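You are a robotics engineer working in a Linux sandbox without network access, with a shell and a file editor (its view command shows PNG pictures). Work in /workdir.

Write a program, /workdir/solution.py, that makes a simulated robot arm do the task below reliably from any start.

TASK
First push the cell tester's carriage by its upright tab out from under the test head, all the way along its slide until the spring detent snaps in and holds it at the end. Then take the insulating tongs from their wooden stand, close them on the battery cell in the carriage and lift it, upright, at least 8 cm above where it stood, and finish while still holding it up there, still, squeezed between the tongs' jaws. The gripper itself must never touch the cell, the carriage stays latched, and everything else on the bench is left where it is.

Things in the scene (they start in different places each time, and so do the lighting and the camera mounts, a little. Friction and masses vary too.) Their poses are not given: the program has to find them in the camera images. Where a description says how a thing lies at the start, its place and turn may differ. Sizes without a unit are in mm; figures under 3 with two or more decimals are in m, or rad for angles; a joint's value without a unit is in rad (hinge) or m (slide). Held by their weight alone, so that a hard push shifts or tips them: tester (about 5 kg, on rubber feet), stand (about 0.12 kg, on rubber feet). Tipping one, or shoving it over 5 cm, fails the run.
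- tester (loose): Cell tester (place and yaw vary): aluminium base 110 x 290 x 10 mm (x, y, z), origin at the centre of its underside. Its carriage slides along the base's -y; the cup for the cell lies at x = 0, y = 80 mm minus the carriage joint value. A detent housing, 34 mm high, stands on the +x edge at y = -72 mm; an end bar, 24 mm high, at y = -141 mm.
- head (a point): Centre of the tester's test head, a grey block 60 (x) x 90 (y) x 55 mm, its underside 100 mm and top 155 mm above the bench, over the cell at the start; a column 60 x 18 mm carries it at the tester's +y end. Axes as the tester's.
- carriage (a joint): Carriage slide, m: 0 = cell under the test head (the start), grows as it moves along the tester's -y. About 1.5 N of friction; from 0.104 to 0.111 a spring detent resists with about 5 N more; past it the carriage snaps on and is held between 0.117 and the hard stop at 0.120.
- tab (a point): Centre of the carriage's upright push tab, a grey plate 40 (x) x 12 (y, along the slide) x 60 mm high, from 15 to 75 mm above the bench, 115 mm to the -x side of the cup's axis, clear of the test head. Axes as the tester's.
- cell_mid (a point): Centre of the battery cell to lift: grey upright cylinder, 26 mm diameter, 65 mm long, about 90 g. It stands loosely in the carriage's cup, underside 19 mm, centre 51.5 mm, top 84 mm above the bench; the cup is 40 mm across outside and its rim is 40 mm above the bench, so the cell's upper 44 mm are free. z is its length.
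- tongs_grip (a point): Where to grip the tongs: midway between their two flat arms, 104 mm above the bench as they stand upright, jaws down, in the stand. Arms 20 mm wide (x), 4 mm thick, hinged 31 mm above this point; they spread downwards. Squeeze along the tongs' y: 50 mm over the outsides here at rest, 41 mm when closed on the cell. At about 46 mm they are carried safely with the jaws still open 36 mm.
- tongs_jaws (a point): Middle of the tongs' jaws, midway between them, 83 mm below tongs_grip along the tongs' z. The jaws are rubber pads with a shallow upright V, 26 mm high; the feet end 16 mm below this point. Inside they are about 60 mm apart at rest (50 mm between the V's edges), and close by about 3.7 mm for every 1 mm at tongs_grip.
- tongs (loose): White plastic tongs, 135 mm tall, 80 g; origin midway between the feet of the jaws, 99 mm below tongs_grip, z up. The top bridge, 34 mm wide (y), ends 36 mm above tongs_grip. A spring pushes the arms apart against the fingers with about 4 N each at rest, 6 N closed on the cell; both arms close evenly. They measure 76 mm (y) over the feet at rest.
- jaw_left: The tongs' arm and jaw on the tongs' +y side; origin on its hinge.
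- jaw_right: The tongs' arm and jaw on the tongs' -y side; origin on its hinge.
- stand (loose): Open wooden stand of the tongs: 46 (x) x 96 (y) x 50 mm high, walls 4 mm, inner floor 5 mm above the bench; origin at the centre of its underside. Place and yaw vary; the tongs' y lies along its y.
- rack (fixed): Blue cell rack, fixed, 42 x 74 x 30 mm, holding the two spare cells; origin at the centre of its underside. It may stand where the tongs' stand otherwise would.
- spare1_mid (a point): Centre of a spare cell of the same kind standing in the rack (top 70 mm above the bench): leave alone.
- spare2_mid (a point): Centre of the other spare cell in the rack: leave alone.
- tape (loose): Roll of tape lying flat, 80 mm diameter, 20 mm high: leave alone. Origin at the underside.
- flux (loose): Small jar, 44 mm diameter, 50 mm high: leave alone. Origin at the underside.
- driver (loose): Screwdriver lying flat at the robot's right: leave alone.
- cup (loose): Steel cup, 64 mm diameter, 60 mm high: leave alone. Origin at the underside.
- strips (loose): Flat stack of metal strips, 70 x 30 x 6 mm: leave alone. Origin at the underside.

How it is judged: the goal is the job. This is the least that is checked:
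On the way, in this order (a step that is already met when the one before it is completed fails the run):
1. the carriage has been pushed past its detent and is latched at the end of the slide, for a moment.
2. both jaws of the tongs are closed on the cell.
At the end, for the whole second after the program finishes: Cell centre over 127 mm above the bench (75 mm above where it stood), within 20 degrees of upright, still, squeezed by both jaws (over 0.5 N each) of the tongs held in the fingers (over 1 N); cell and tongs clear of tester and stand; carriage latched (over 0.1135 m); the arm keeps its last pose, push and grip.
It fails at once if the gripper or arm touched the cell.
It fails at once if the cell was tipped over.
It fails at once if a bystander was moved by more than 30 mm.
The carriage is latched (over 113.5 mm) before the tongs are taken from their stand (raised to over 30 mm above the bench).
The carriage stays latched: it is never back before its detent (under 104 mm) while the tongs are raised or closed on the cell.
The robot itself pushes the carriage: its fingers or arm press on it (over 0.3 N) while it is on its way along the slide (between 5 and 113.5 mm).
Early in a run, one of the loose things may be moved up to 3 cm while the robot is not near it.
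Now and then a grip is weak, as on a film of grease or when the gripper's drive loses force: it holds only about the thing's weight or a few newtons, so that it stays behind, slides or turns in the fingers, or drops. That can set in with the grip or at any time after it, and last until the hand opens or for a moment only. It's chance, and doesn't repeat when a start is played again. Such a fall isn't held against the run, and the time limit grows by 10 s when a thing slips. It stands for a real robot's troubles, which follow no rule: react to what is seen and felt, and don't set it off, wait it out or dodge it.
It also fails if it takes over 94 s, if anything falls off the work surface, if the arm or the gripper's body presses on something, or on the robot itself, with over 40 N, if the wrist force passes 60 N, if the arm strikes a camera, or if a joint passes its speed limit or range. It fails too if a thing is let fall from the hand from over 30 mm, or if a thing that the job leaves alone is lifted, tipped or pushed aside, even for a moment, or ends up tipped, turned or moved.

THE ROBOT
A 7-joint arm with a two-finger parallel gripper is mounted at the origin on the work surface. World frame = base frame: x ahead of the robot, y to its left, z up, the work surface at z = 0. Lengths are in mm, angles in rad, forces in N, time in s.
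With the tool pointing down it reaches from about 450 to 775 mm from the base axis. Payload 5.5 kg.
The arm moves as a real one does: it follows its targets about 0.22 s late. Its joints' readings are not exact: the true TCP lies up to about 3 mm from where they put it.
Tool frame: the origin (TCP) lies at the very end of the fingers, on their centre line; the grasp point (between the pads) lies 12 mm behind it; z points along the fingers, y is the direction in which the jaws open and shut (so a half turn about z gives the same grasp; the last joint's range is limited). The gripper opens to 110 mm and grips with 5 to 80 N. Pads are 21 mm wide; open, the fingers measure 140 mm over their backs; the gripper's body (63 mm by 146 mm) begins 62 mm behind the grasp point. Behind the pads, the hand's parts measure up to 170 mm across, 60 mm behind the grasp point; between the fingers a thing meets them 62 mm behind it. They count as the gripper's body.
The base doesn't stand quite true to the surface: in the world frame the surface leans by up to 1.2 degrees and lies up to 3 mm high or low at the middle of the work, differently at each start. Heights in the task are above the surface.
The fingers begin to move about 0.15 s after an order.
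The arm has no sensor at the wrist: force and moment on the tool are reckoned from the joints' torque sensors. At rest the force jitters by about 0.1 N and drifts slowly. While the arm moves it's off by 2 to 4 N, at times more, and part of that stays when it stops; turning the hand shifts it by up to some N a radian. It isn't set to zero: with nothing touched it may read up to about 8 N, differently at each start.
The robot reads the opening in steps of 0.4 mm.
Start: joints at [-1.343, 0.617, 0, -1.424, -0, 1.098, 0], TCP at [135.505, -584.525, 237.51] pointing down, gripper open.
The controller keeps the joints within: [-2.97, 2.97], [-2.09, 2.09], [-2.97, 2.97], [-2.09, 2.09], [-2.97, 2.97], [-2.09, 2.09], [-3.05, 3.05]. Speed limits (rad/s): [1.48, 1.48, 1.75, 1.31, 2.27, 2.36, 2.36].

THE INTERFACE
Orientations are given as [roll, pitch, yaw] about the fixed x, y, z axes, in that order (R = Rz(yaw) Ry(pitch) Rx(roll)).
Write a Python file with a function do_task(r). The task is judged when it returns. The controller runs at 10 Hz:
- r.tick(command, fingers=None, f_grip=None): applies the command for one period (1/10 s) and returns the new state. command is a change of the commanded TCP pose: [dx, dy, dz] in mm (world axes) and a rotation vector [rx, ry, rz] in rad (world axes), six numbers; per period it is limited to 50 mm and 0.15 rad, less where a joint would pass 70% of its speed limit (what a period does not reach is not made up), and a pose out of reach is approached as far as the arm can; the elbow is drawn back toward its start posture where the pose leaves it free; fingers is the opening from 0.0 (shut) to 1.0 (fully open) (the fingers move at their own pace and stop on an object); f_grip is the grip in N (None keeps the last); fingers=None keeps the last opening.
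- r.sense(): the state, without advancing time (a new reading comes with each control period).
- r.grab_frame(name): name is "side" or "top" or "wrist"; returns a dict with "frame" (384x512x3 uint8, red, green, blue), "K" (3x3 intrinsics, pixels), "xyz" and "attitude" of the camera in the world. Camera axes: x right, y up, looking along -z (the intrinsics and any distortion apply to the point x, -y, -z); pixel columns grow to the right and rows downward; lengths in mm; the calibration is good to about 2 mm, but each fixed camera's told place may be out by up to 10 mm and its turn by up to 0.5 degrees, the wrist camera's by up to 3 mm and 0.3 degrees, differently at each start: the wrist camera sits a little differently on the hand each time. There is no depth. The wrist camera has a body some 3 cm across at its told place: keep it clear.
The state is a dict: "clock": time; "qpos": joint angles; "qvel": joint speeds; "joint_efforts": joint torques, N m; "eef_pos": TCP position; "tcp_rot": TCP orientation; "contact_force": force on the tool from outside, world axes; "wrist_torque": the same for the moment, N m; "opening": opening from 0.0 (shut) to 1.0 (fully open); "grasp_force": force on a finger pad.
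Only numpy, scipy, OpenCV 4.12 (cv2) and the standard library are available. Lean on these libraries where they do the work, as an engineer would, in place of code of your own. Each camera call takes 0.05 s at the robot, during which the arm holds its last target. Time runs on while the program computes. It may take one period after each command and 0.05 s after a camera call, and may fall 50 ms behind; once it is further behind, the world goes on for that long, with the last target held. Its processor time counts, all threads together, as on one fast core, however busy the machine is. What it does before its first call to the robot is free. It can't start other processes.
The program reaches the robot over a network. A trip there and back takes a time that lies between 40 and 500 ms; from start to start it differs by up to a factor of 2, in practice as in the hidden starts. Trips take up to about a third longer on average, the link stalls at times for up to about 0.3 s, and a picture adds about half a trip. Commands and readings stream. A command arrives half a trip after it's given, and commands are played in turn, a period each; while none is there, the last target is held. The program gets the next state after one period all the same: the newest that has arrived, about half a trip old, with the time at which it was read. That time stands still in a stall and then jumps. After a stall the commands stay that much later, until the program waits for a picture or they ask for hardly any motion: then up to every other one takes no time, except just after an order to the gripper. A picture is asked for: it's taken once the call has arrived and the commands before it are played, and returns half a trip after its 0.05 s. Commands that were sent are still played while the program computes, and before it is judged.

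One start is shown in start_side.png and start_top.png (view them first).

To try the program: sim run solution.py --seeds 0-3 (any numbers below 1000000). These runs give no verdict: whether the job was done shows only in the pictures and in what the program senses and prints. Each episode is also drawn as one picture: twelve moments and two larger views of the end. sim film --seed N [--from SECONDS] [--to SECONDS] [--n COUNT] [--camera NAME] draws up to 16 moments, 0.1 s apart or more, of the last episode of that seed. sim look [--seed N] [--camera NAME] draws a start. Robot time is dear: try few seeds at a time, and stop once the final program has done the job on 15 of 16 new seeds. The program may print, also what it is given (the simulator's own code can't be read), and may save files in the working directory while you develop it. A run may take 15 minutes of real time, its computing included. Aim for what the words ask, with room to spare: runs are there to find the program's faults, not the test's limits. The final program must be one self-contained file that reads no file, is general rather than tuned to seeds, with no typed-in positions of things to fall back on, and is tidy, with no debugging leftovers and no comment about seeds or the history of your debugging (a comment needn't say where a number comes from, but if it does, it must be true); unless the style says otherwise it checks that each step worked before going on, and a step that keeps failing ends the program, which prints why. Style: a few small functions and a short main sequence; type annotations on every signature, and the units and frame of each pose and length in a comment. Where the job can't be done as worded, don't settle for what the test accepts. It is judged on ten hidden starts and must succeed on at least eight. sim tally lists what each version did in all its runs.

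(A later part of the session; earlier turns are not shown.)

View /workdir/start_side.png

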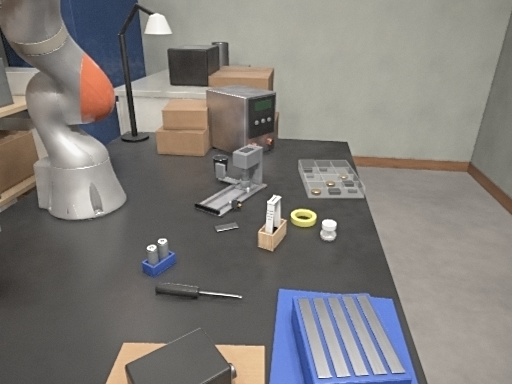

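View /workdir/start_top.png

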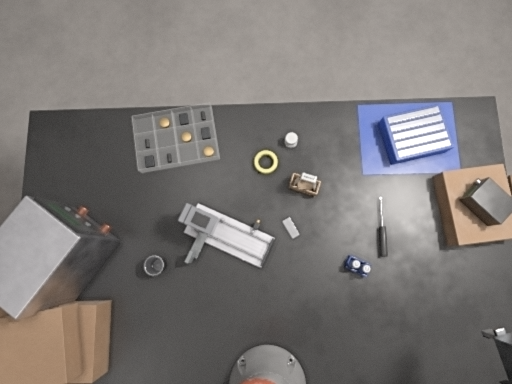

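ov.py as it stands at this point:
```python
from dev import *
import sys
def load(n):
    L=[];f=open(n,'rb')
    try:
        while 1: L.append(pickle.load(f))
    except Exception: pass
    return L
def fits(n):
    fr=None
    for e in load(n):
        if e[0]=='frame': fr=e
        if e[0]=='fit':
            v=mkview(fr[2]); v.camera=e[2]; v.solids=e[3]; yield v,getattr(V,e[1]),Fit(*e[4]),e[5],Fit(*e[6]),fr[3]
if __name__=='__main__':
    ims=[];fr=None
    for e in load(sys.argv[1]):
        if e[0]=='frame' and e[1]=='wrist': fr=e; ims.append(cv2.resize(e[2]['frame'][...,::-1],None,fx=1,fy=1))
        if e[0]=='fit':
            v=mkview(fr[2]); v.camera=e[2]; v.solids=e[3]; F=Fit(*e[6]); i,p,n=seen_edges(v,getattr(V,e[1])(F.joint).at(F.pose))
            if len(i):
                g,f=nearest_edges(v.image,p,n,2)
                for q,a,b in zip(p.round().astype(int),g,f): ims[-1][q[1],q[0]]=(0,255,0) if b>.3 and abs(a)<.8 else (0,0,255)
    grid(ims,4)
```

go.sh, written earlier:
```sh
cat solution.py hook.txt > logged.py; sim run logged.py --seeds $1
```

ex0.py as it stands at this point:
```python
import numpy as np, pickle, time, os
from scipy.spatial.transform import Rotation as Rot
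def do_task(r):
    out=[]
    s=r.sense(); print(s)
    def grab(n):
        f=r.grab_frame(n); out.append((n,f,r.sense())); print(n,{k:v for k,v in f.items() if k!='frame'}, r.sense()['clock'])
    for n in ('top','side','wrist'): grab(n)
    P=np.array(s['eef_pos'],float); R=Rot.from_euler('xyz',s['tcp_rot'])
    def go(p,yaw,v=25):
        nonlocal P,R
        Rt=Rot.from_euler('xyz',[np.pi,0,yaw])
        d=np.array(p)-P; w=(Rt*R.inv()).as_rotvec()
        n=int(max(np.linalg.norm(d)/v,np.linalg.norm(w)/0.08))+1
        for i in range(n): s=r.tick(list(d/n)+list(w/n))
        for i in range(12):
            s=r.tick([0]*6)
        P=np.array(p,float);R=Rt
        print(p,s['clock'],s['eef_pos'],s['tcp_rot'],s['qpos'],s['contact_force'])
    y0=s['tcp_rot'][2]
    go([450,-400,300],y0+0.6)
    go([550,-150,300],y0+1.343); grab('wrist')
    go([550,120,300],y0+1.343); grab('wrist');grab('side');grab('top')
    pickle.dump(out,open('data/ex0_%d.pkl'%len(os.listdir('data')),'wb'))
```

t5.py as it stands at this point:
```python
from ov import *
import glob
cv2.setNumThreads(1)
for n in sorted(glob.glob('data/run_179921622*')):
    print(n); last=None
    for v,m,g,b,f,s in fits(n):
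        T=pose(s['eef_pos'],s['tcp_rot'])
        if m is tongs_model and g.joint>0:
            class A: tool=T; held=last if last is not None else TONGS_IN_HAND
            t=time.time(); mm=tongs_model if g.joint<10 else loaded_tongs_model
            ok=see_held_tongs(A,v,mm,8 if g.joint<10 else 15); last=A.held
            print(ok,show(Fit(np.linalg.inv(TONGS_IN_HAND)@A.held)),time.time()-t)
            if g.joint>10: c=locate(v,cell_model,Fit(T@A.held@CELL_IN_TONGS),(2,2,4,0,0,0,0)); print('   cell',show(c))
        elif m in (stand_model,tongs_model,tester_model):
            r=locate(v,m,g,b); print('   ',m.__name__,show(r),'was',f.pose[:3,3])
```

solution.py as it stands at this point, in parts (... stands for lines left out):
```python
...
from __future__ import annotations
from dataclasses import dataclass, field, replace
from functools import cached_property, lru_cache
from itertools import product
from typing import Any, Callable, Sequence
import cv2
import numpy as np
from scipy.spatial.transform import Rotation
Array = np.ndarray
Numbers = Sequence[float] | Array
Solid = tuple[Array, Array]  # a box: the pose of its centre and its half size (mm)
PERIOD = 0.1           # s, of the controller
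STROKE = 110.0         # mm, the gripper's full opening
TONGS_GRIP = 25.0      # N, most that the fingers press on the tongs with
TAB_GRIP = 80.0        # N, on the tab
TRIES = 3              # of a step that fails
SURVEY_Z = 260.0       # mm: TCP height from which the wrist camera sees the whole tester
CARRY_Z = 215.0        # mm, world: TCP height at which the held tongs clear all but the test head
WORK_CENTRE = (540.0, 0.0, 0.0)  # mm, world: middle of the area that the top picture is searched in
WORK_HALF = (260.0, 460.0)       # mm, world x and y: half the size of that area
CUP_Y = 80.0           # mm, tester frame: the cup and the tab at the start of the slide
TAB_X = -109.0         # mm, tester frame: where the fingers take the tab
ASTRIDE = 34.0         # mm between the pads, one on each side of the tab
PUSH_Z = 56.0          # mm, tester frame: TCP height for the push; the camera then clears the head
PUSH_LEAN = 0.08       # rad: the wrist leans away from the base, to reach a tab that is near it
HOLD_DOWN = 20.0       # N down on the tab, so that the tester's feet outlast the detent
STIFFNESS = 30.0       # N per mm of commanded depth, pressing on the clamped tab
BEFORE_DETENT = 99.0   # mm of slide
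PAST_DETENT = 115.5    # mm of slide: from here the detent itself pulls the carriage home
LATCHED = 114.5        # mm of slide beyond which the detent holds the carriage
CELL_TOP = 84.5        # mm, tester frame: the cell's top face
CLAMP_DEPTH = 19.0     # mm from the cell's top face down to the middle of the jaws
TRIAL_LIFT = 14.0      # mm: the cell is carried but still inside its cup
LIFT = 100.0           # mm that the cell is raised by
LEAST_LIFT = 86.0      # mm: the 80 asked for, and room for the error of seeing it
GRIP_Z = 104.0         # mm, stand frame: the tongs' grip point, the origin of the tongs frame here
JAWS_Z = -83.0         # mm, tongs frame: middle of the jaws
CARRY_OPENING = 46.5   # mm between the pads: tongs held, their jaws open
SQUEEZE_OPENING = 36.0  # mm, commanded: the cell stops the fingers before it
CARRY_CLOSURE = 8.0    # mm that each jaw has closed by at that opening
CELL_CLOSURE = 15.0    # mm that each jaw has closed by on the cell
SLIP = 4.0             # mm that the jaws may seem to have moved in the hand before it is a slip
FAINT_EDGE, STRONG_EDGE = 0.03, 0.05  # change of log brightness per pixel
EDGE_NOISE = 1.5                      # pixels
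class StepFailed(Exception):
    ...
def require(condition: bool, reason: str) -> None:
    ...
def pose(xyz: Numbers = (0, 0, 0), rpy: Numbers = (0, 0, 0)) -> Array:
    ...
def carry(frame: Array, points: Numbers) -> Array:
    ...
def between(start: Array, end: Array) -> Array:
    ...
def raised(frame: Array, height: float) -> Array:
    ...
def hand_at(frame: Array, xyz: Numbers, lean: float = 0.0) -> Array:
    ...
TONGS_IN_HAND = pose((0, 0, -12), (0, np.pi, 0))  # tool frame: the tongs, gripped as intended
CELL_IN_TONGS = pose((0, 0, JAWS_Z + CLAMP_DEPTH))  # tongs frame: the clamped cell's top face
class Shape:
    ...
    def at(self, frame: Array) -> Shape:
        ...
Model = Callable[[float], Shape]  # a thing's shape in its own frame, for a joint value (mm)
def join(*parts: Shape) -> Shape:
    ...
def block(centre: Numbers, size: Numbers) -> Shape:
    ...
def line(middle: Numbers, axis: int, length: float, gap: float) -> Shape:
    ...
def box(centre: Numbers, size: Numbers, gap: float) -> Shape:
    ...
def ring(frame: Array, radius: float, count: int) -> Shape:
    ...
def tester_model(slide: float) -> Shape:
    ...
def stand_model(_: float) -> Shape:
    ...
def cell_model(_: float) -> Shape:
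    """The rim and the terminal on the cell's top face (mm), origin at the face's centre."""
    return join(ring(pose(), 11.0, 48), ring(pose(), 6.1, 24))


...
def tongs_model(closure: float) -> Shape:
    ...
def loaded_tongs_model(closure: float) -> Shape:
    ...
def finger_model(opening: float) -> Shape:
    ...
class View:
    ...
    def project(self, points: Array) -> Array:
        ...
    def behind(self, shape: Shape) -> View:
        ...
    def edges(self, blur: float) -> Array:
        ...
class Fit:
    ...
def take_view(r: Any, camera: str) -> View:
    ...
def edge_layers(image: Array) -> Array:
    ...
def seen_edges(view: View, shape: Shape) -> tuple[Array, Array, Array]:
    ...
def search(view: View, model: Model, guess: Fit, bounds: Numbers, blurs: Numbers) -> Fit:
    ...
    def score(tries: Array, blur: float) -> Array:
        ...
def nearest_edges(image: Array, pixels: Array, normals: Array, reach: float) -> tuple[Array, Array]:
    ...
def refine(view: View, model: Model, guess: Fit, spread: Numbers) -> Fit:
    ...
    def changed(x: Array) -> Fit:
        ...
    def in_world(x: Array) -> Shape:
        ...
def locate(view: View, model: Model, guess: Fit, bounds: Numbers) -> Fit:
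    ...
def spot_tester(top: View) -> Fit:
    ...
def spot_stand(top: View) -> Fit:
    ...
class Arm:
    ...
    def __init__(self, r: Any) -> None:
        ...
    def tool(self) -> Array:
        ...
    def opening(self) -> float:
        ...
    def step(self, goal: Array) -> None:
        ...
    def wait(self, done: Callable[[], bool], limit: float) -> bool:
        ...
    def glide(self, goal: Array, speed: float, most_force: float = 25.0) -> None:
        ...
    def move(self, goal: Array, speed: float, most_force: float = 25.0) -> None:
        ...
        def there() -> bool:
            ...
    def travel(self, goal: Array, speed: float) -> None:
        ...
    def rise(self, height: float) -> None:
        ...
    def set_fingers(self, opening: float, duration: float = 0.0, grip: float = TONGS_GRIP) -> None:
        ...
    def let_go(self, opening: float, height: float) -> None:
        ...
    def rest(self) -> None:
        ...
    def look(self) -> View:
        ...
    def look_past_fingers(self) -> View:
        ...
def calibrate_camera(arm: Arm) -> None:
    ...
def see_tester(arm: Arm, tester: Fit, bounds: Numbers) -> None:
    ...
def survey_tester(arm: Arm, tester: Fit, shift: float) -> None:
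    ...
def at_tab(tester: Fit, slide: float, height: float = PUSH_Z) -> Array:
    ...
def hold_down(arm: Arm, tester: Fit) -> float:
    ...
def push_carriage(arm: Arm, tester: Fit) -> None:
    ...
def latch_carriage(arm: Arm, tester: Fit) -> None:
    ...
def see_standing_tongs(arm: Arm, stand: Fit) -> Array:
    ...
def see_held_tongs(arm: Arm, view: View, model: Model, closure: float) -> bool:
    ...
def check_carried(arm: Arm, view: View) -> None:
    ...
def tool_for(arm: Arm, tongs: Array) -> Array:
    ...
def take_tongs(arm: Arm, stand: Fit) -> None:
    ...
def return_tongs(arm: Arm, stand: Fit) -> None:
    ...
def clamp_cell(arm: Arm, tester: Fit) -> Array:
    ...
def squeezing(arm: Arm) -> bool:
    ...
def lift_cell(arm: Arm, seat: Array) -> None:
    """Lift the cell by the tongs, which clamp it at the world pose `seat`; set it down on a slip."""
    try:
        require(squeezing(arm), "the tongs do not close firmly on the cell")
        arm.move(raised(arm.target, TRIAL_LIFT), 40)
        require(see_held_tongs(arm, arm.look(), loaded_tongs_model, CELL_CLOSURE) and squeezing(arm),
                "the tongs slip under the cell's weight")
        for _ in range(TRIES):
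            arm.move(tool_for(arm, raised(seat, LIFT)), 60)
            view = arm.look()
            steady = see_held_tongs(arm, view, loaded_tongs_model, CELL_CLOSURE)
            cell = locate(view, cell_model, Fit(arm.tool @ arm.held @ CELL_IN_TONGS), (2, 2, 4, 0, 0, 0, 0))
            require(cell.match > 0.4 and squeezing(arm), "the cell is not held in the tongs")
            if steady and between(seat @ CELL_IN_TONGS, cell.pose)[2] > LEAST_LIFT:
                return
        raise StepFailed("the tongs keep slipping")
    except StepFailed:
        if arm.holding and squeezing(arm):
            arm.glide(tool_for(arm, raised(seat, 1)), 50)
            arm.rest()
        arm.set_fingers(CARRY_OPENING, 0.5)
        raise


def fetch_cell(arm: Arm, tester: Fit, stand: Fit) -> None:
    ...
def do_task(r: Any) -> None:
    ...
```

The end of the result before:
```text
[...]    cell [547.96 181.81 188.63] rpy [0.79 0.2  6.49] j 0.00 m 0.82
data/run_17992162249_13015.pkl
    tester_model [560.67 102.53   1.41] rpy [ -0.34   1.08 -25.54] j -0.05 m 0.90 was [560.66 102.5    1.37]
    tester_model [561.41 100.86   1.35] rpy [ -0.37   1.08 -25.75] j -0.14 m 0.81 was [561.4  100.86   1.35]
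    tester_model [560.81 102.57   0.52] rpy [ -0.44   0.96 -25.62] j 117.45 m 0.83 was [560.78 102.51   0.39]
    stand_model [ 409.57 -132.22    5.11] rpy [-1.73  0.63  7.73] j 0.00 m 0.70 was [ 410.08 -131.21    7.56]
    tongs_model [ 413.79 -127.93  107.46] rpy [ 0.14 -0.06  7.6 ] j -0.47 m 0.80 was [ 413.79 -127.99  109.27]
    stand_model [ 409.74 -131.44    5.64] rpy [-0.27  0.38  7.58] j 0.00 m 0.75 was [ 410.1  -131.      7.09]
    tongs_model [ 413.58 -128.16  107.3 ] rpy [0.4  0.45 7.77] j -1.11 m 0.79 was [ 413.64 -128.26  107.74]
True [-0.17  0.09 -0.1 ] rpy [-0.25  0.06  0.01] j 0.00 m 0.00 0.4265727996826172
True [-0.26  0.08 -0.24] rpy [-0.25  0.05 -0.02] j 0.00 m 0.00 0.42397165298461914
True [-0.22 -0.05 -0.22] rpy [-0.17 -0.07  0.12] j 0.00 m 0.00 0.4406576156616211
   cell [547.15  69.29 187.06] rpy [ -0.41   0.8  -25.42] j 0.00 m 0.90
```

```bash
cd /workdir; cat > t6.py <<'E'
from ov import *
import glob
ims=[]
for n in sorted(glob.glob('data/run_179921622*')):
    for v,m,g,b,f,s in fits(n):
        if m is cell_model:
            X,Y=np.meshgrid(np.arange(18,-18,-.1),np.arange(18,-18,-.1)); P=carry(f.pose,np.dstack([Y,X,0*X])); im=cv2.remap(np.exp(v.image)-30,v.project(P).astype(np.float32),None,cv2.INTER_CUBIC).clip(0,255).astype(np.uint8)[...,::-1].copy()
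            for r in (6,11,13):
                for a in range(0,360,45): cv2.circle(im,(int(180+10*r*np.cos(np.radians(a))),int(180+10*r*np.sin(np.radians(a)))),2,(0,0,255),-1)
            ims.append(im)
    T=None;k=0;L=[]
    for e in load(n):
        if e[0]=='fit' and e[1]=='tester_model': T=e[6][0];k+=1
        if e[0]=='tick' and k==2:
            s=e[3];p=carry(np.linalg.inv(T),s['eef_pos']);q=80-p[1];F=T[:3,:3].T@s['contact_force']
            if p[2]<58 and q>98: L.append('%.1f:%.0f/%.0f'%(q,F[1],F[2]))
    print(' '.join(L))
grid(ims,4)
E
python3 t6.py
```

View /workdir/m.png

```text
98.1:2/-0 98.6:2/-0 98.8:2/0 98.8:2/-0 98.9:2/-0 98.9:2/-0 98.9:2/-0 98.9:2/-1 98.9:2/-1 98.9:2/-1 98.9:2/-1 98.9:2/-1 98.9:2/-1 98.9:2/-1 98.9:2/-1 98.9:2/-1 98.9:2/-1 98.9:3/3 98.9:3/10 98.9:3/14 99.0:3/15 99.0:3/17 99.0:3/17 99.0:3/17 99.2:3/17 99.7:3/17 100.5:2/17 101.8:2/18 103.3:2/18 104.6:2/17 105.8:10/19 106.8:18/21 108.3:9/20 110.3:3/19 112.1:3/19 113.5:1/19 114.5:-1/19 115.2:-2/17 115.6:-2/18 115.7:-2/18 115.8:-3/18 115.9:-3/17 115.9:-3/14 115.9:-4/6 115.8:-3/3 115.6:0/1 115.5:1/0 115.5:1/0 115.5:1/0 115.5:1/0 115.5:1/-0
98.3:1/-4 98.6:1/-4 98.8:1/-4 98.8:1/-4 98.8:1/-4 98.8:2/-5 98.8:1/-4 98.8:1/-4 98.8:1/-4 98.8:1/-5 98.9:4/-5 98.9:1/-5 98.9:0/-5 98.9:1/-5 98.9:1/-5 98.9:1/-5 98.9:1/-5 98.8:0/-4 98.8:-0/4 98.8:-1/11 98.8:-2/14 98.8:-2/16 98.8:-2/16 98.8:-2/16 98.8:-1/15 99.0:1/14 99.6:1/14 100.6:2/14 101.8:2/14 102.9:2/13 104.3:5/12 104.6:8/11 106.0:19/6 107.5:9/7 108.9:9/8 110.5:2/10 111.9:1/12 113.1:-0/12 114.3:-2/11 114.9:-3/11 115.2:-3/13 115.5:-4/13 115.5:-4/13 115.5:-4/13 115.5:-4/7 115.6:-3/-3 115.6:-0/-5 115.5:0/-5 115.5:1/-5 115.5:1/-5 115.5:0/-5 115.5:1/-5 115.5:1/-5 115.5:1/-5 115.5:1/-5 115.5:0/-5
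98.6:-4/0 98.7:-4/0 98.8:-4/0 98.9:-4/0 98.9:-4/-0 98.9:-5/-0 98.9:-5/-0 98.9:-5/-1 98.9:-4/-1 98.9:-5/-1 98.9:-5/-1 98.9:-5/-1 98.9:-5/-1 98.9:-5/-1 98.9:-5/-1 98.9:-5/-1 98.9:-5/2 98.9:-5/11 98.9:-6/16 98.9:-6/17 98.9:-6/19 98.9:-6/19 98.9:-6/19 99.0:-4/18 99.5:-4/18 100.4:-4/18 101.7:-5/18 103.1:-5/17 104.2:-3/16 105.3:8/15 106.3:12/14 108.5:-1/16 110.3:-2/17 111.9:-5/16 113.3:-6/17 114.4:-8/17 115.0:-9/18 115.4:-9/16 115.5:-9/17 115.6:-10/16 115.7:-10/17 115.7:-10/14 115.7:-10/5 115.7:-10/-0 115.6:-8/-1 115.5:-6/0 115.5:-6/0 115.5:-6/0 115.5:-6/0 115.5:-6/-0 115.5:-6/-1
98.5:-0/-1 98.7:-0/-1 98.8:-0/-1 98.9:0/-1 98.9:0/-1 98.9:0/-1 98.9:0/-1 98.9:0/-1 98.9:0/-1 98.9:0/-1 98.9:0/-1 98.9:0/-1 98.9:0/-1 98.9:0/-1 98.9:0/-1 98.9:0/-1 98.9:0/-1 98.9:0/2 98.8:-1/9 98.8:-2/14 98.8:-2/15 98.9:-3/16 98.8:-3/17 98.8:-2/17 98.9:-0/16 99.3:0/15 100.2:-0/14 101.2:-1/14 102.4:-1/14 104.0:-0/15 104.9:3/14 106.0:15/10 107.0:15/9 108.7:5/11 110.3:1/14 111.8:-0/14 113.3:-2/15 114.3:-4/15 115.0:-4/16 115.3:-5/17 115.4:-5/16 115.5:-5/18 115.5:-5/18 115.5:-5/14 115.6:-5/7 115.7:-5/3 115.6:-3/-1 115.5:-2/-1 115.5:-2/-1 115.5:-2/-1 115.5:-2/-1 115.5:-2/-1 115.5:-2/-1 115.5:-2/-2
```

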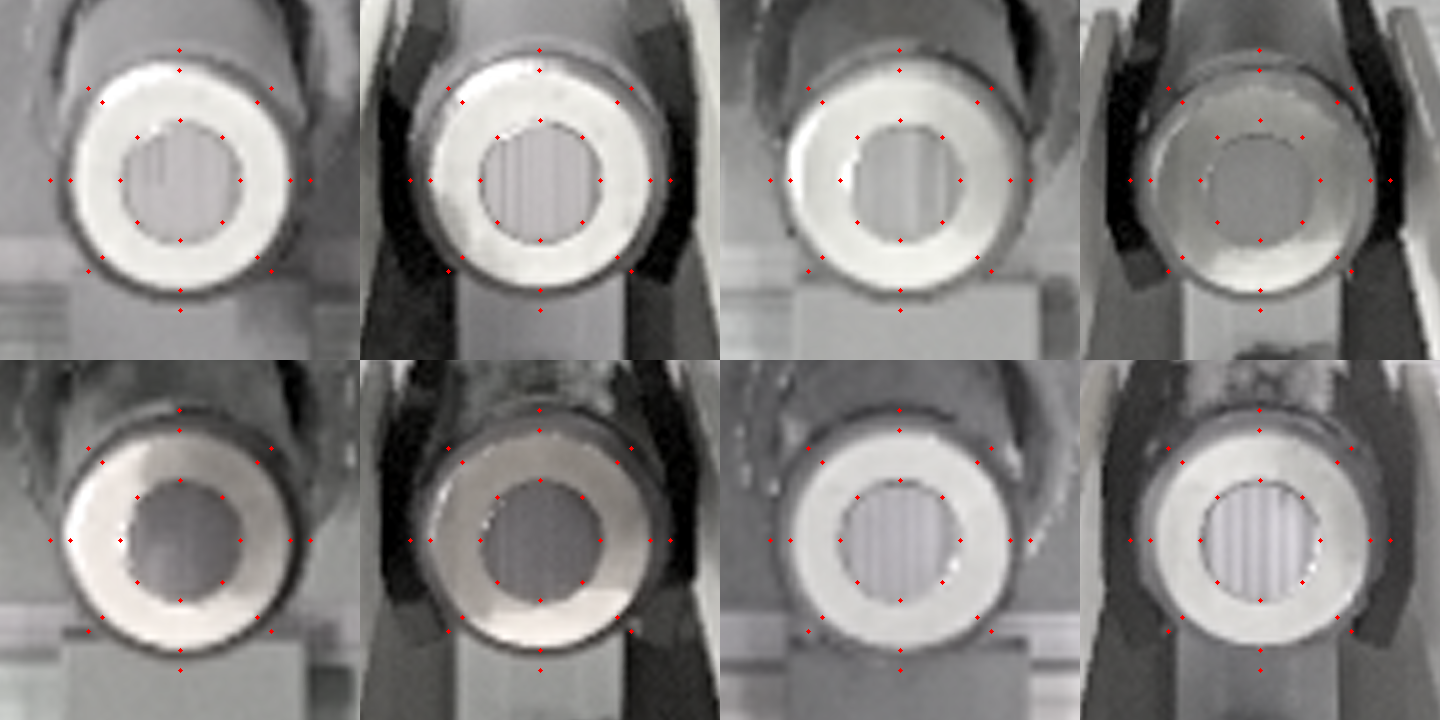

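```bash
cd /workdir; python3 - <<'E'
s=open('solution.py').read()
s=s.replace('''"""The rim and the terminal on the cell's top face (mm), origin at the face's centre."""
    return join(ring(pose(), 11.0, 48), ring(pose(), 6.1, 24))''','''"""The cell's terminal, cap and shoulder (mm), origin at the centre of its top face."""
    return join(ring(pose(), 6.1, 28), ring(pose(), 11.0, 48), ring(pose((0, 0, -2.5)), 12.7, 24))''')
s=s.replace("(2, 2, 4, 0, 0, 0, 0))","(0.5, 1, 12, 0, 0, 0, 0))")
open('solution.py','w').write(s)
E
sed -i 's/(2,2,4,0,0,0,0)/(.5,1,12,0,0,0,0)/; s/(stand_model,tongs_model,tester_model)/(cell_model,)/' t5.py; OMP_NUM_THREADS=1 python3 t5.py | grep -i cell
python3 - <<'E'
s=open('/workdir/hook.txt').read()
s=s.replace("    print('%5.1f","    if not (model.__name__.endswith('tongs_model') and bounds[4]>.3 and f.match<.0): print('%5.1f")
s=s.replace("def do_task(r):","""_sh=see_held_tongs
def see_held_tongs(arm,view,model,closure):
    global _q
    _q=[]
    try: ok=_sh(arm,view,model,closure)
    finally:
        d=np.linalg.inv(TONGS_IN_HAND)@arm.held
        print('%5.1f HELD'%_r.st['clock'],np.round(d[:3,3],1),np.round(np.degrees(Rotation.from_matrix(d[:3,:3]).as_euler('xyz')),1),np.round(_q,2),'o %.1f F %.1f'%(_r.st['opening']*110,_r.st['grasp_force'])); _q=None
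    return ok
_q=None
np.set_printoptions(suppress=True)
def do_task(r):""")
s=s.replace("    if not (model.__name__.endswith('tongs_model') and bounds[4]>.3 and f.match<.0): print(","    if _q is not None: _q.append(f.match)\n    else: print(")
open('/workdir/hook.txt','w').write(s)
E
sh go.sh 100-105
```

```text
    cell_model [616.81  31.5   80.79] rpy [ 0.23 -1.01 14.42] j 0.00 m 0.79 was [616.83  31.51  80.79]
   cell [617.08  31.48 182.65] rpy [ 0.21 -1.12 14.35] j 0.00 m 0.77
    cell_model [615.76  31.11 178.6 ] rpy [ 0.27  2.31 14.55] j 0.00 m 0.83 was [615.65  31.1  177.97]
    cell_model [479.75 106.65  82.79] rpy [  0.57   0.68 -29.98] j 0.00 m 0.60 was [479.73 106.75  82.79]
   cell [480.47 106.45 185.  ] rpy [  0.5    0.68 -29.91] j 0.00 m 0.76
    cell_model [484.34 103.64 194.6 ] rpy [  0.51   0.68 -29.9 ] j 0.00 m 0.53 was [483.49 104.14 191.97]
    cell_model [546.45 181.61  84.38] rpy [0.79 0.25 6.51] j 0.00 m 0.82 was [546.43 181.69  84.38]
   cell [546.97 181.7  185.66] rpy [0.78 0.2  6.47] j 0.00 m 0.84
    cell_model [545.75 181.53 182.44] rpy [0.7  3.19 6.63] j 0.00 m 0.88 was [546.   181.56 183.04]
    cell_model [546.36  69.83  85.2 ] rpy [ -0.5    0.95 -25.61] j 0.00 m 0.86 was [546.32  69.85  85.2 ]
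   cell [546.11  69.7  184.08] rpy [ -0.41   0.78 -25.38] j 0.00 m 0.83
    cell_model [545.8   69.82 183.18] rpy [ -0.39   0.93 -25.59] j 0.00 m 0.79 was [547.57  69.13 188.5 ]
seed 100: ran (50.22 s, 2.78 s of it while the program computed)
  peaks (forces smoothed over 0.04 s; joint_speed as a share of its limit): {'wrist_N': 20.14, 'joint_speed': 0.34}
  printed:
    data/run_17992166595_17420.pkl
      1.0 finger  d [ 1.7  0.9 -1.2] [0. 0. 0.] j 109.8 m 0.83 @ [ 136.  -582.7  238.8] o 109.8 F 0.0 cpu 0.13
      6.5 tester  d [-7.6 12.5 -2.9] [-0.6  0.9 -0.5] j -0.7 m 0.85 @ [532.1 188.2  -2.9] o 80.0 F 0.0 cpu 0.17
      9.9 tester  d [ 0.8 -1.3 -0. ] [ 0.   0.  -0.2] j -0.7 m 0.83 @ [532.1 186.6  -2.9] o 33.9 F 0.0 cpu 0.12
     23.0 tester  d [-0.8  1.5  0. ] [0.1 0.1 0.1] j 117.6 m 0.85 @ [532.2 188.4  -2.8] o 80.0 F 0.0 cpu 0.15
     26.3 stand   d [13.1 15.4 -0.4] [-0.6  0.7 15.3] j 0.0 m 0.67 @ [ 629.4 -195.6   -0.4] o 80.0 F 0.0 cpu 0.11
     26.3 tongs   d [ 3.2 -1.3  0.2] [ 0.8 -0.3 -0.9] j -0.4 m 0.68 @ [ 633.8 -194.8  103.8] o 80.0 F 0.0 cpu 0.09
     28.4 stand   d [-0.3  0.5  2.2] [ 1.1  0.6 -0.4] j 0.0 m 0.68 @ [ 629.  -195.1    1.8] o 80.0 F 0.0 cpu 0.12
     28.4 tongs   d [ 2.5  0.1 -3.9] [-0.3 -0.9  0.2] j -0.6 m 0.79 @ [ 633.7 -194.9  101.8] o 80.0 F 0.0 cpu 0.10
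     33.9 HELD [-0.3 -0.   0.4] [-0.  -0.1 -0.4] [0.78 0.78 0.53] o 46.5 F 3.8
     38.9 HELD [-0.6 -0.1  0. ] [-0.   0.1 -0.2] [0.84 0.83 0.83] o 46.5 F 3.8
     38.9 cell    d [0.4 2.  0. ] [-0.  0.  0.] j 0.0 m 0.79 @ [515.6 157.8  82. ] o 46.5 F 3.8 cpu 0.04
     42.3 HELD [-0.5 -0.1  0.1] [-0.   0.  -0.3] [0.86 0.85 0.85] o 46.5 F 3.8
     45.3 HELD [-1.2 -0.1 -1. ] [-0.1 -0.1  0.2] [0.77 0.76 0.77] o 41.3 F 25.0
     48.4 HELD [-0.9 -0.1 -0.4] [-0.   0.  -0.1] [0.79 0.79 0.75] o 41.3 F 25.0
     48.4 cell    d [-1.  -0.  -2.6] [ 0.  0. -0.] j 0.0 m 0.71 @ [514.8 158.3 179.9] o 41.3 F 25.0 cpu 0.04
    Done: the carriage is latched and the cell is held up in the tongs.
    end 48.425 o 41.3 F 25.0
seed 101: ran (49.66 s, 3.48 s of it while the program computed)
  peaks (forces smoothed over 0.04 s; joint_speed as a share of its limit): {'wrist_N': 23.85, 'joint_speed': 0.37}
  printed:
    data/run_17992166597_17423.pkl
      1.3 finger  d [ 0.9  0.3 -1.8] [0. 0. 0.] j 109.8 m 0.93 @ [ 135.6 -583.5  239.4] o 109.8 F 0.0 cpu 0.13
      7.0 tester  d [-0.3  3.6 -4.7] [-0.5 -0.7 -0.9] j 0.1 m 0.89 @ [609.8 232.3  -4.7] o 80.0 F 0.0 cpu 0.17
     10.4 tester  d [ 1.2 -1.1  0. ] [-0.  0.  0.] j 0.1 m 0.64 @ [611.2 231.4  -4.6] o 33.9 F 0.0 cpu 0.18
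     23.3 tester  d [-1.1  1.5  0.5] [ 0.2  0.  -0. ] j 116.2 m 0.87 @ [609.8 232.6  -4.1] o 80.0 F 0.0 cpu 0.18
     26.5 stand   d [-1.2  0.5 -2. ] [-0.6 -0.7 -2.9] j 0.0 m 0.83 @ [ 463.9 -155.9   -2. ] o 80.0 F 0.0 cpu 0.13
     26.5 tongs   d [ 0.6 -0.4 -2.7] [-0.2 -1.6 -0.6] j -2.0 m 0.80 @ [ 463.  -155.9   99.3] o 80.0 F 0.0 cpu 0.09
     28.3 stand   d [-0.4 -0.6 -0.4] [-0.4  0.5 -0. ] j 0.0 m 0.76 @ [ 464.  -156.6   -2.4] o 80.0 F 0.0 cpu 0.11
     28.3 tongs   d [-0.7 -0.9 -2.3] [-0.1 -0.6 -0.2] j -0.6 m 0.77 @ [ 462.6 -156.7   99.3] o 80.0 F 0.0 cpu 0.09
     33.7 HELD [-0.5  0.  -0. ] [ 0.   0.2 -0.4] [0.88 0.89 0.89] o 46.5 F 3.8
     38.6 HELD [-0.7 -0.1 -0.2] [ 0.1  0.2 -0.3] [0.83 0.83 0.83] o 46.5 F 3.8
     38.6 cell    d [-0.5  0.7  0. ] [ 0.  0. -0.] j 0.0 m 0.87 @ [615.3 198.1  80.6] o 46.5 F 3.8 cpu 0.04
     41.9 HELD [-0.6 -0.  -0.2] [ 0.   0.1 -0.3] [0.84 0.84 0.86] o 46.5 F 3.8
     44.9 HELD [-0.9  0.  -0.4] [ 0.   0.1 -0.1] [0.84 0.84 0.84] o 41.3 F 25.0
     47.9 HELD [-0.9  0.  -0.3] [ 0.   0.1 -0.1] [0.86 0.88 0.86] o 41.3 F 25.0
     47.9 cell    d [ 0.5 -0.1  1.1] [ 0.  0. -0.] j 0.0 m 0.90 @ [615.8 198.  181.7] o 41.3 F 25.0 cpu 0.04
    Done: the carriage is latched and the cell is held up in the tongs.
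    end 47.9 o 41.3 F 25.0
seed 102: ran (46.64 s, 3.29 s of it while the program computed)
  peaks (forces smoothed over 0.04 s; joint_speed as a share of its limit): {'wrist_N': 20.67, 'joint_speed': 0.33}
  printed:
    data/run_17992166597_17421.pkl
      1.0 finger  d [-1.4  1.   1.7] [-0.  0.  0.] j 109.8 m 0.93 @ [ 136.8 -585.7  235.8] o 109.8 F 0.0 cpu 0.12
      6.4 tester  d [-10.3  -7.6  -1. ] [0.5 0.4 0. ] j 0.1 m 0.92 @ [549.2 215.5  -1. ] o 80.0 F 0.0 cpu 0.15
      9.2 tester  d [ 1.2 -0.4  0. ] [-0.  0. -0.] j 0.1 m 0.78 @ [550.4 215.   -1. ] o 33.9 F 0.0 cpu 0.14
     22.0 tester  d [-1.1  1.   0.4] [0.2 0.  0.1] j 116.9 m 0.91 @ [549.4 216.1  -0.5] o 80.0 F 0.0 cpu 0.18
     24.7 stand   d [ -2.4 -10.5  -2.2] [1.1 0.5 4.2] j 0.0 m 0.75 @ [ 489.7 -139.5   -2.2] o 80.0 F 0.0 cpu 0.11
     24.7 tongs   d [ 3.6 -1.6  0.3] [-0.5 -0.   1. ] j -0.2 m 0.79 @ [ 492.  -144.7  102.1] o 80.0 F 0.0 cpu 0.10
     26.4 stand   d [ 0.7 -0.1 -0.4] [ 0.3 -0.4 -0. ] j 0.0 m 0.88 @ [ 490.2 -139.9   -2.6] o 80.0 F 0.0 cpu 0.14
     26.4 tongs   d [ 3.5 -1.4 -1.7] [-0.6  0.6  1.2] j -0.5 m 0.75 @ [ 491.5 -144.9   99.6] o 80.0 F 0.0 cpu 0.09
     31.3 HELD [-0.2 -0.  -0.7] [-0.  -0.3 -0.2] [0.84 0.84 0.54] o 46.5 F 3.8
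     35.9 HELD [-0.3 -0.  -0.8] [-0.  -0.3 -0.2] [0.8 0.8 0.8] o 46.5 F 3.8
     35.9 cell    d [ 0.1  1.6 -0. ] [ 0.  0. -0.] j 0.0 m 0.79 @ [545.3 180.   83.5] o 46.5 F 3.8 cpu 0.04
     39.0 HELD [-0.3 -0.  -0.8] [-0.  -0.3 -0.2] [0.85 0.84 0.84] o 46.5 F 3.8
     42.0 HELD [-0.5  0.  -1.1] [-0.  -0.4 -0.3] [0.81 0.82 0.82] o 41.3 F 25.0
     44.9 HELD [-0.6  0.  -1.2] [-0.  -0.5 -0.3] [0.8  0.8  0.79] o 41.3 F 25.0
     44.9 cell    d [ 1.  -0.3  2. ] [ 0.  0. -0.] j 0.0 m 0.75 @ [546.2 179.5 185.2] o 41.3 F 25.0 cpu 0.04
    Done: the carriage is latched and the cell is held up in the tongs.
    end 44.9333 o 41.3 F 25.0
seed 103: ran (53.92 s, 3.45 s of it while the program computed)
  peaks (forces smoothed over 0.04 s; joint_speed as a share of its limit): {'wrist_N': 24.66, 'joint_speed': 0.33}
  printed:
    data/run_17992166595_17424.pkl
      1.2 finger  d [ 1.  -0.7 -0.8] [-0.  0. -0.] j 109.8 m 0.80 @ [ 134.6 -583.7  238.3] o 109.8 F 0.0 cpu 0.17
      7.0 tester  d [ -3.  -14.9  -4.5] [ 0.2 -0.1 -0.7] j -0.1 m 0.89 @ [567.6 220.5  -4.5] o 80.0 F 0.0 cpu 0.17
     10.2 tester  d [ 1.  -1.2  0. ] [-0.   0.  -0.1] j -0.1 m 0.86 @ [568.7 219.3  -4.5] o 33.9 F 0.0 cpu 0.14
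     23.4 tester  d [-0.7  1.7 -0.2] [-0.1 -0.   0.1] j 116.9 m 0.83 @ [568.  221.   -4.7] o 80.0 F 0.0 cpu 0.17
     27.7 stand   d [ -2.1 -18.5  -1.5] [ 2.2 -0.6 -3.4] j 0.0 m 0.72 @ [ 379.5 -315.6   -1.5] o 80.0 F 0.0 cpu 0.12
     27.7 tongs   d [-1.4 -1.  -4.8] [-2.   0.1  1.1] j -0.5 m 0.81 @ [ 376.8 -320.2   97.5] o 80.0 F 0.0 cpu 0.09
     29.8 stand   d [-0.  -2.  -2.1] [-1.5 -0.1  0.3] j 0.0 m 0.77 @ [ 379.4 -317.4   -3.7] o 80.0 F 0.0 cpu 0.11
     29.8 tongs   d [-0.9 -2.3 -2.8] [-0.4  0.2  0.4] j -0.6 m 0.77 @ [ 376.9 -320.8   97.5] o 80.0 F 0.0 cpu 0.09
     35.3 HELD [-0.4  0.  -0.1] [-0.1 -0.1  0.1] [0.83 0.81 0.83] o 46.5 F 3.8
     41.7 HELD [-0.3  0.   0.6] [-0.2 -0.2  0.2] [0.79 0.79 0.77] o 46.5 F 3.8
     41.7 cell    d [0.2 0.9 0. ] [0. 0. 0.] j 0.0 m 0.87 @ [570.2 184.9  79.7] o 46.5 F 3.8 cpu 0.04
     45.5 HELD [-0.3  0.   0.3] [-0.1 -0.2  0.1] [0.72 0.71 0.72] o 46.5 F 3.8
     48.6 HELD [-0.7 -0.1 -0.4] [-0.1 -0.2  0.1] [0.77 0.77 0.75] o 41.3 F 25.0
     52.0 HELD [-0.7 -0.1  0.1] [-0.1 -0.3  0. ] [0.76 0.79 0.76] o 41.3 F 25.0
     52.0 cell    d [-0.2 -0.  -0.7] [-0.  0. -0.] j 0.0 m 0.80 @ [570.1 184.9 179.4] o 41.3 F 25.0 cpu 0.06
    Done: the carriage is latched and the cell is held up in the tongs.
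    end 51.95 o 41.3 F 25.0
seed 104: ran (48.61 s, 2.73 s of it while the program computed)
  peaks (forces smoothed over 0.04 s; joint_speed as a share of its limit): {'wrist_N': 19.44, 'joint_speed': 0.34}
  printed:
    data/run_17992167028_19706.pkl
      1.1 finger  d [ 1.1  1.3 -1.6] [-0.  0. -0.] j 109.8 m 0.88 @ [ 136.6 -583.1  239.1] o 109.8 F 0.0 cpu 0.13
      6.7 tester  d [7.8 0.  0.8] [0.3 1.  0.1] j 0.1 m 0.86 @ [564.8 236.7   0.8] o 80.0 F 0.0 cpu 0.21
      9.8 tester  d [ 1.  -0.1  0. ] [0.  0.  0.1] j 0.1 m 0.74 @ [565.7 236.4   0.8] o 33.9 F 0.0 cpu 0.13
     22.9 tester  d [-1.1  0.7  0.5] [ 0.2  0.1 -0.2] j 117.9 m 0.87 @ [564.8 237.3   1.3] o 80.0 F 0.0 cpu 0.21
     25.7 stand   d [ 7.6 -1.5  1.6] [ 0.9  1.9 -0.6] j 0.0 m 0.70 @ [512.  -90.9   1.6] o 80.0 F 0.0 cpu 0.16
     25.7 tongs   d [-1.3 -1.  -0.4] [-0.5 -0.9  0.4] j -0.5 m 0.86 @ [513.4 -94.  105.1] o 80.0 F 0.0 cpu 0.14
     27.6 stand   d [ 1.1 -0.2 -0.1] [-0.  -1.1  0.1] j 0.0 m 0.76 @ [513.  -91.4   1.4] o 80.0 F 0.0 cpu 0.17
     27.6 tongs   d [-0.4 -1.1 -3.2] [-0.2  0.   0.3] j -0.6 m 0.80 @ [513.2 -94.2 102.2] o 80.0 F 0.0 cpu 0.12
     32.8 HELD [-0.3  0.  -0.5] [-0.1 -0.3  0. ] [0.84 0.83 0.54] o 46.5 F 3.8
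     37.4 HELD [-0.6  0.  -0.8] [-0.2 -0.3  0.2] [0.72 0.72 0.75] o 46.5 F 3.8
     37.4 cell    d [-0.3  1.5  0. ] [-0.  0. -0.] j 0.0 m 0.82 @ [557.8 200.8  85.5] o 46.5 F 3.8 cpu 0.06
     40.6 HELD [-0.6 -0.  -0.9] [-0.1 -0.3 -0.1] [0.77 0.77 0.74] o 46.5 F 3.8
     43.8 HELD [-0.9  0.1 -1.5] [-0.2 -0.4  0.2] [0.75 0.75 0.76] o 41.0 F 25.0
     46.9 HELD [-0.7 -0.  -0.9] [-0.2 -0.3  0. ] [0.81 0.8  0.81] o 41.0 F 25.0
     46.9 cell    d [-0.7 -0.2 -2. ] [-0.  0.  0.] j 0.0 m 0.81 @ [557.2 200.7 184. ] o 41.0 F 25.0 cpu 0.06
    Done: the carriage is latched and the cell is held up in the tongs.
    end 46.875 o 41.0 F 25.0
seed 105: ran (47.72 s, 3.76 s of it while the program computed)
  peaks (forces smoothed over 0.04 s; joint_speed as a share of its limit): {'wrist_N': 25.93, 'joint_speed': 0.35}
  printed:
    data/run_17992167086_19985.pkl
      0.9 finger  d [-1.  -2.  -1.6] [0. 0. 0.] j 109.8 m 0.66 @ [ 133.8 -585.9  239.1] o 109.8 F 0.0 cpu 0.16
      6.2 tester  d [-17.1  -8.5   1. ] [0.3 0.8 0.5] j 0.4 m 0.84 @ [593.4 157.6   1. ] o 80.0 F 0.0 cpu 0.16
      9.1 tester  d [ 0.4 -0.9  0. ] [-0.  0. -0.] j 0.4 m 0.87 @ [594.  156.7   1. ] o 33.9 F 0.0 cpu 0.14
     21.9 tester  d [-0.5  1.1 -0.4] [-0.1 -0.   0.2] j 117.3 m 0.88 @ [593.3 157.8   0.6] o 80.0 F 0.0 cpu 0.16
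     25.1 stand   d [ -4.3 -12.6   4. ] [ 0.6 -0.1  7.3] j 0.0 m 0.83 @ [ 669.7 -236.8    4. ] o 80.0 F 0.0 cpu 0.12
     25.1 tongs   d [ 0.8  0.1 -1.2] [-0.2  0.7  1.1] j -0.4 m 0.79 @ [ 670.5 -237.5  106.8] o 80.0 F 0.0 cpu 0.10
     26.7 stand   d [-0.4 -0.5  0.4] [ 0.   0.6 -0. ] j 0.0 m 0.80 @ [ 669.4 -237.3    4.4] o 80.0 F 0.0 cpu 0.17
     26.7 tongs   d [-0.2  0.2 -2.4] [-0.   0.1  0.8] j -0.7 m 0.72 @ [ 670.2 -238.   106. ] o 80.0 F 0.0 cpu 0.12
     31.7 HELD [-0.5  0.2 -1. ] [-0.5 -0.2  0.2] [0.79 0.8  0.47] o 46.5 F 3.8
     36.5 HELD [-0.6  0.1 -1. ] [-0.5 -0.2  0.3] [0.81 0.8  0.81] o 46.5 F 3.8
     36.5 cell    d [-0.5  0.1  0. ] [-0.  0.  0.] j 0.0 m 0.87 @ [599.7 120.8  85. ] o 46.5 F 3.8 cpu 0.08
     39.8 HELD [-1.2  0.1 -2.2] [-0.5 -0.4  0.3] [0.75 0.76 0.8 ] o 46.5 F 3.8
     42.8 HELD [-1.  -0.  -1.3] [-0.4 -0.2 -0.2] [0.8  0.8  0.81] o 41.3 F 25.0
     46.0 HELD [-0.9 -0.  -1. ] [-0.4 -0.2  0.1] [0.78 0.77 0.79] o 41.3 F 25.0
     46.0 cell    d [0.7 0.  2.1] [0. 0. 0.] j 0.0 m 0.86 @ [600.6 120.9 187.2] o 41.3 F 25.0 cpu 0.05
    Done: the carriage is latched and the cell is held up in the tongs.
    end 45.95 o 41.3 F 25.0
seed 100 drawn, picture: /workdir/pics/film_21_100.png
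seed 101 drawn, picture: /workdir/pics/film_21_101.png
seed 102 drawn, picture: /workdir/pics/film_21_102.png
seed 103 drawn, picture: /workdir/pics/film_21_103.png
seed 104 drawn, picture: /workdir/pics/film_21_104.png
seed 105 drawn, picture: /workdir/pics/film_21_105.png
6 run
```

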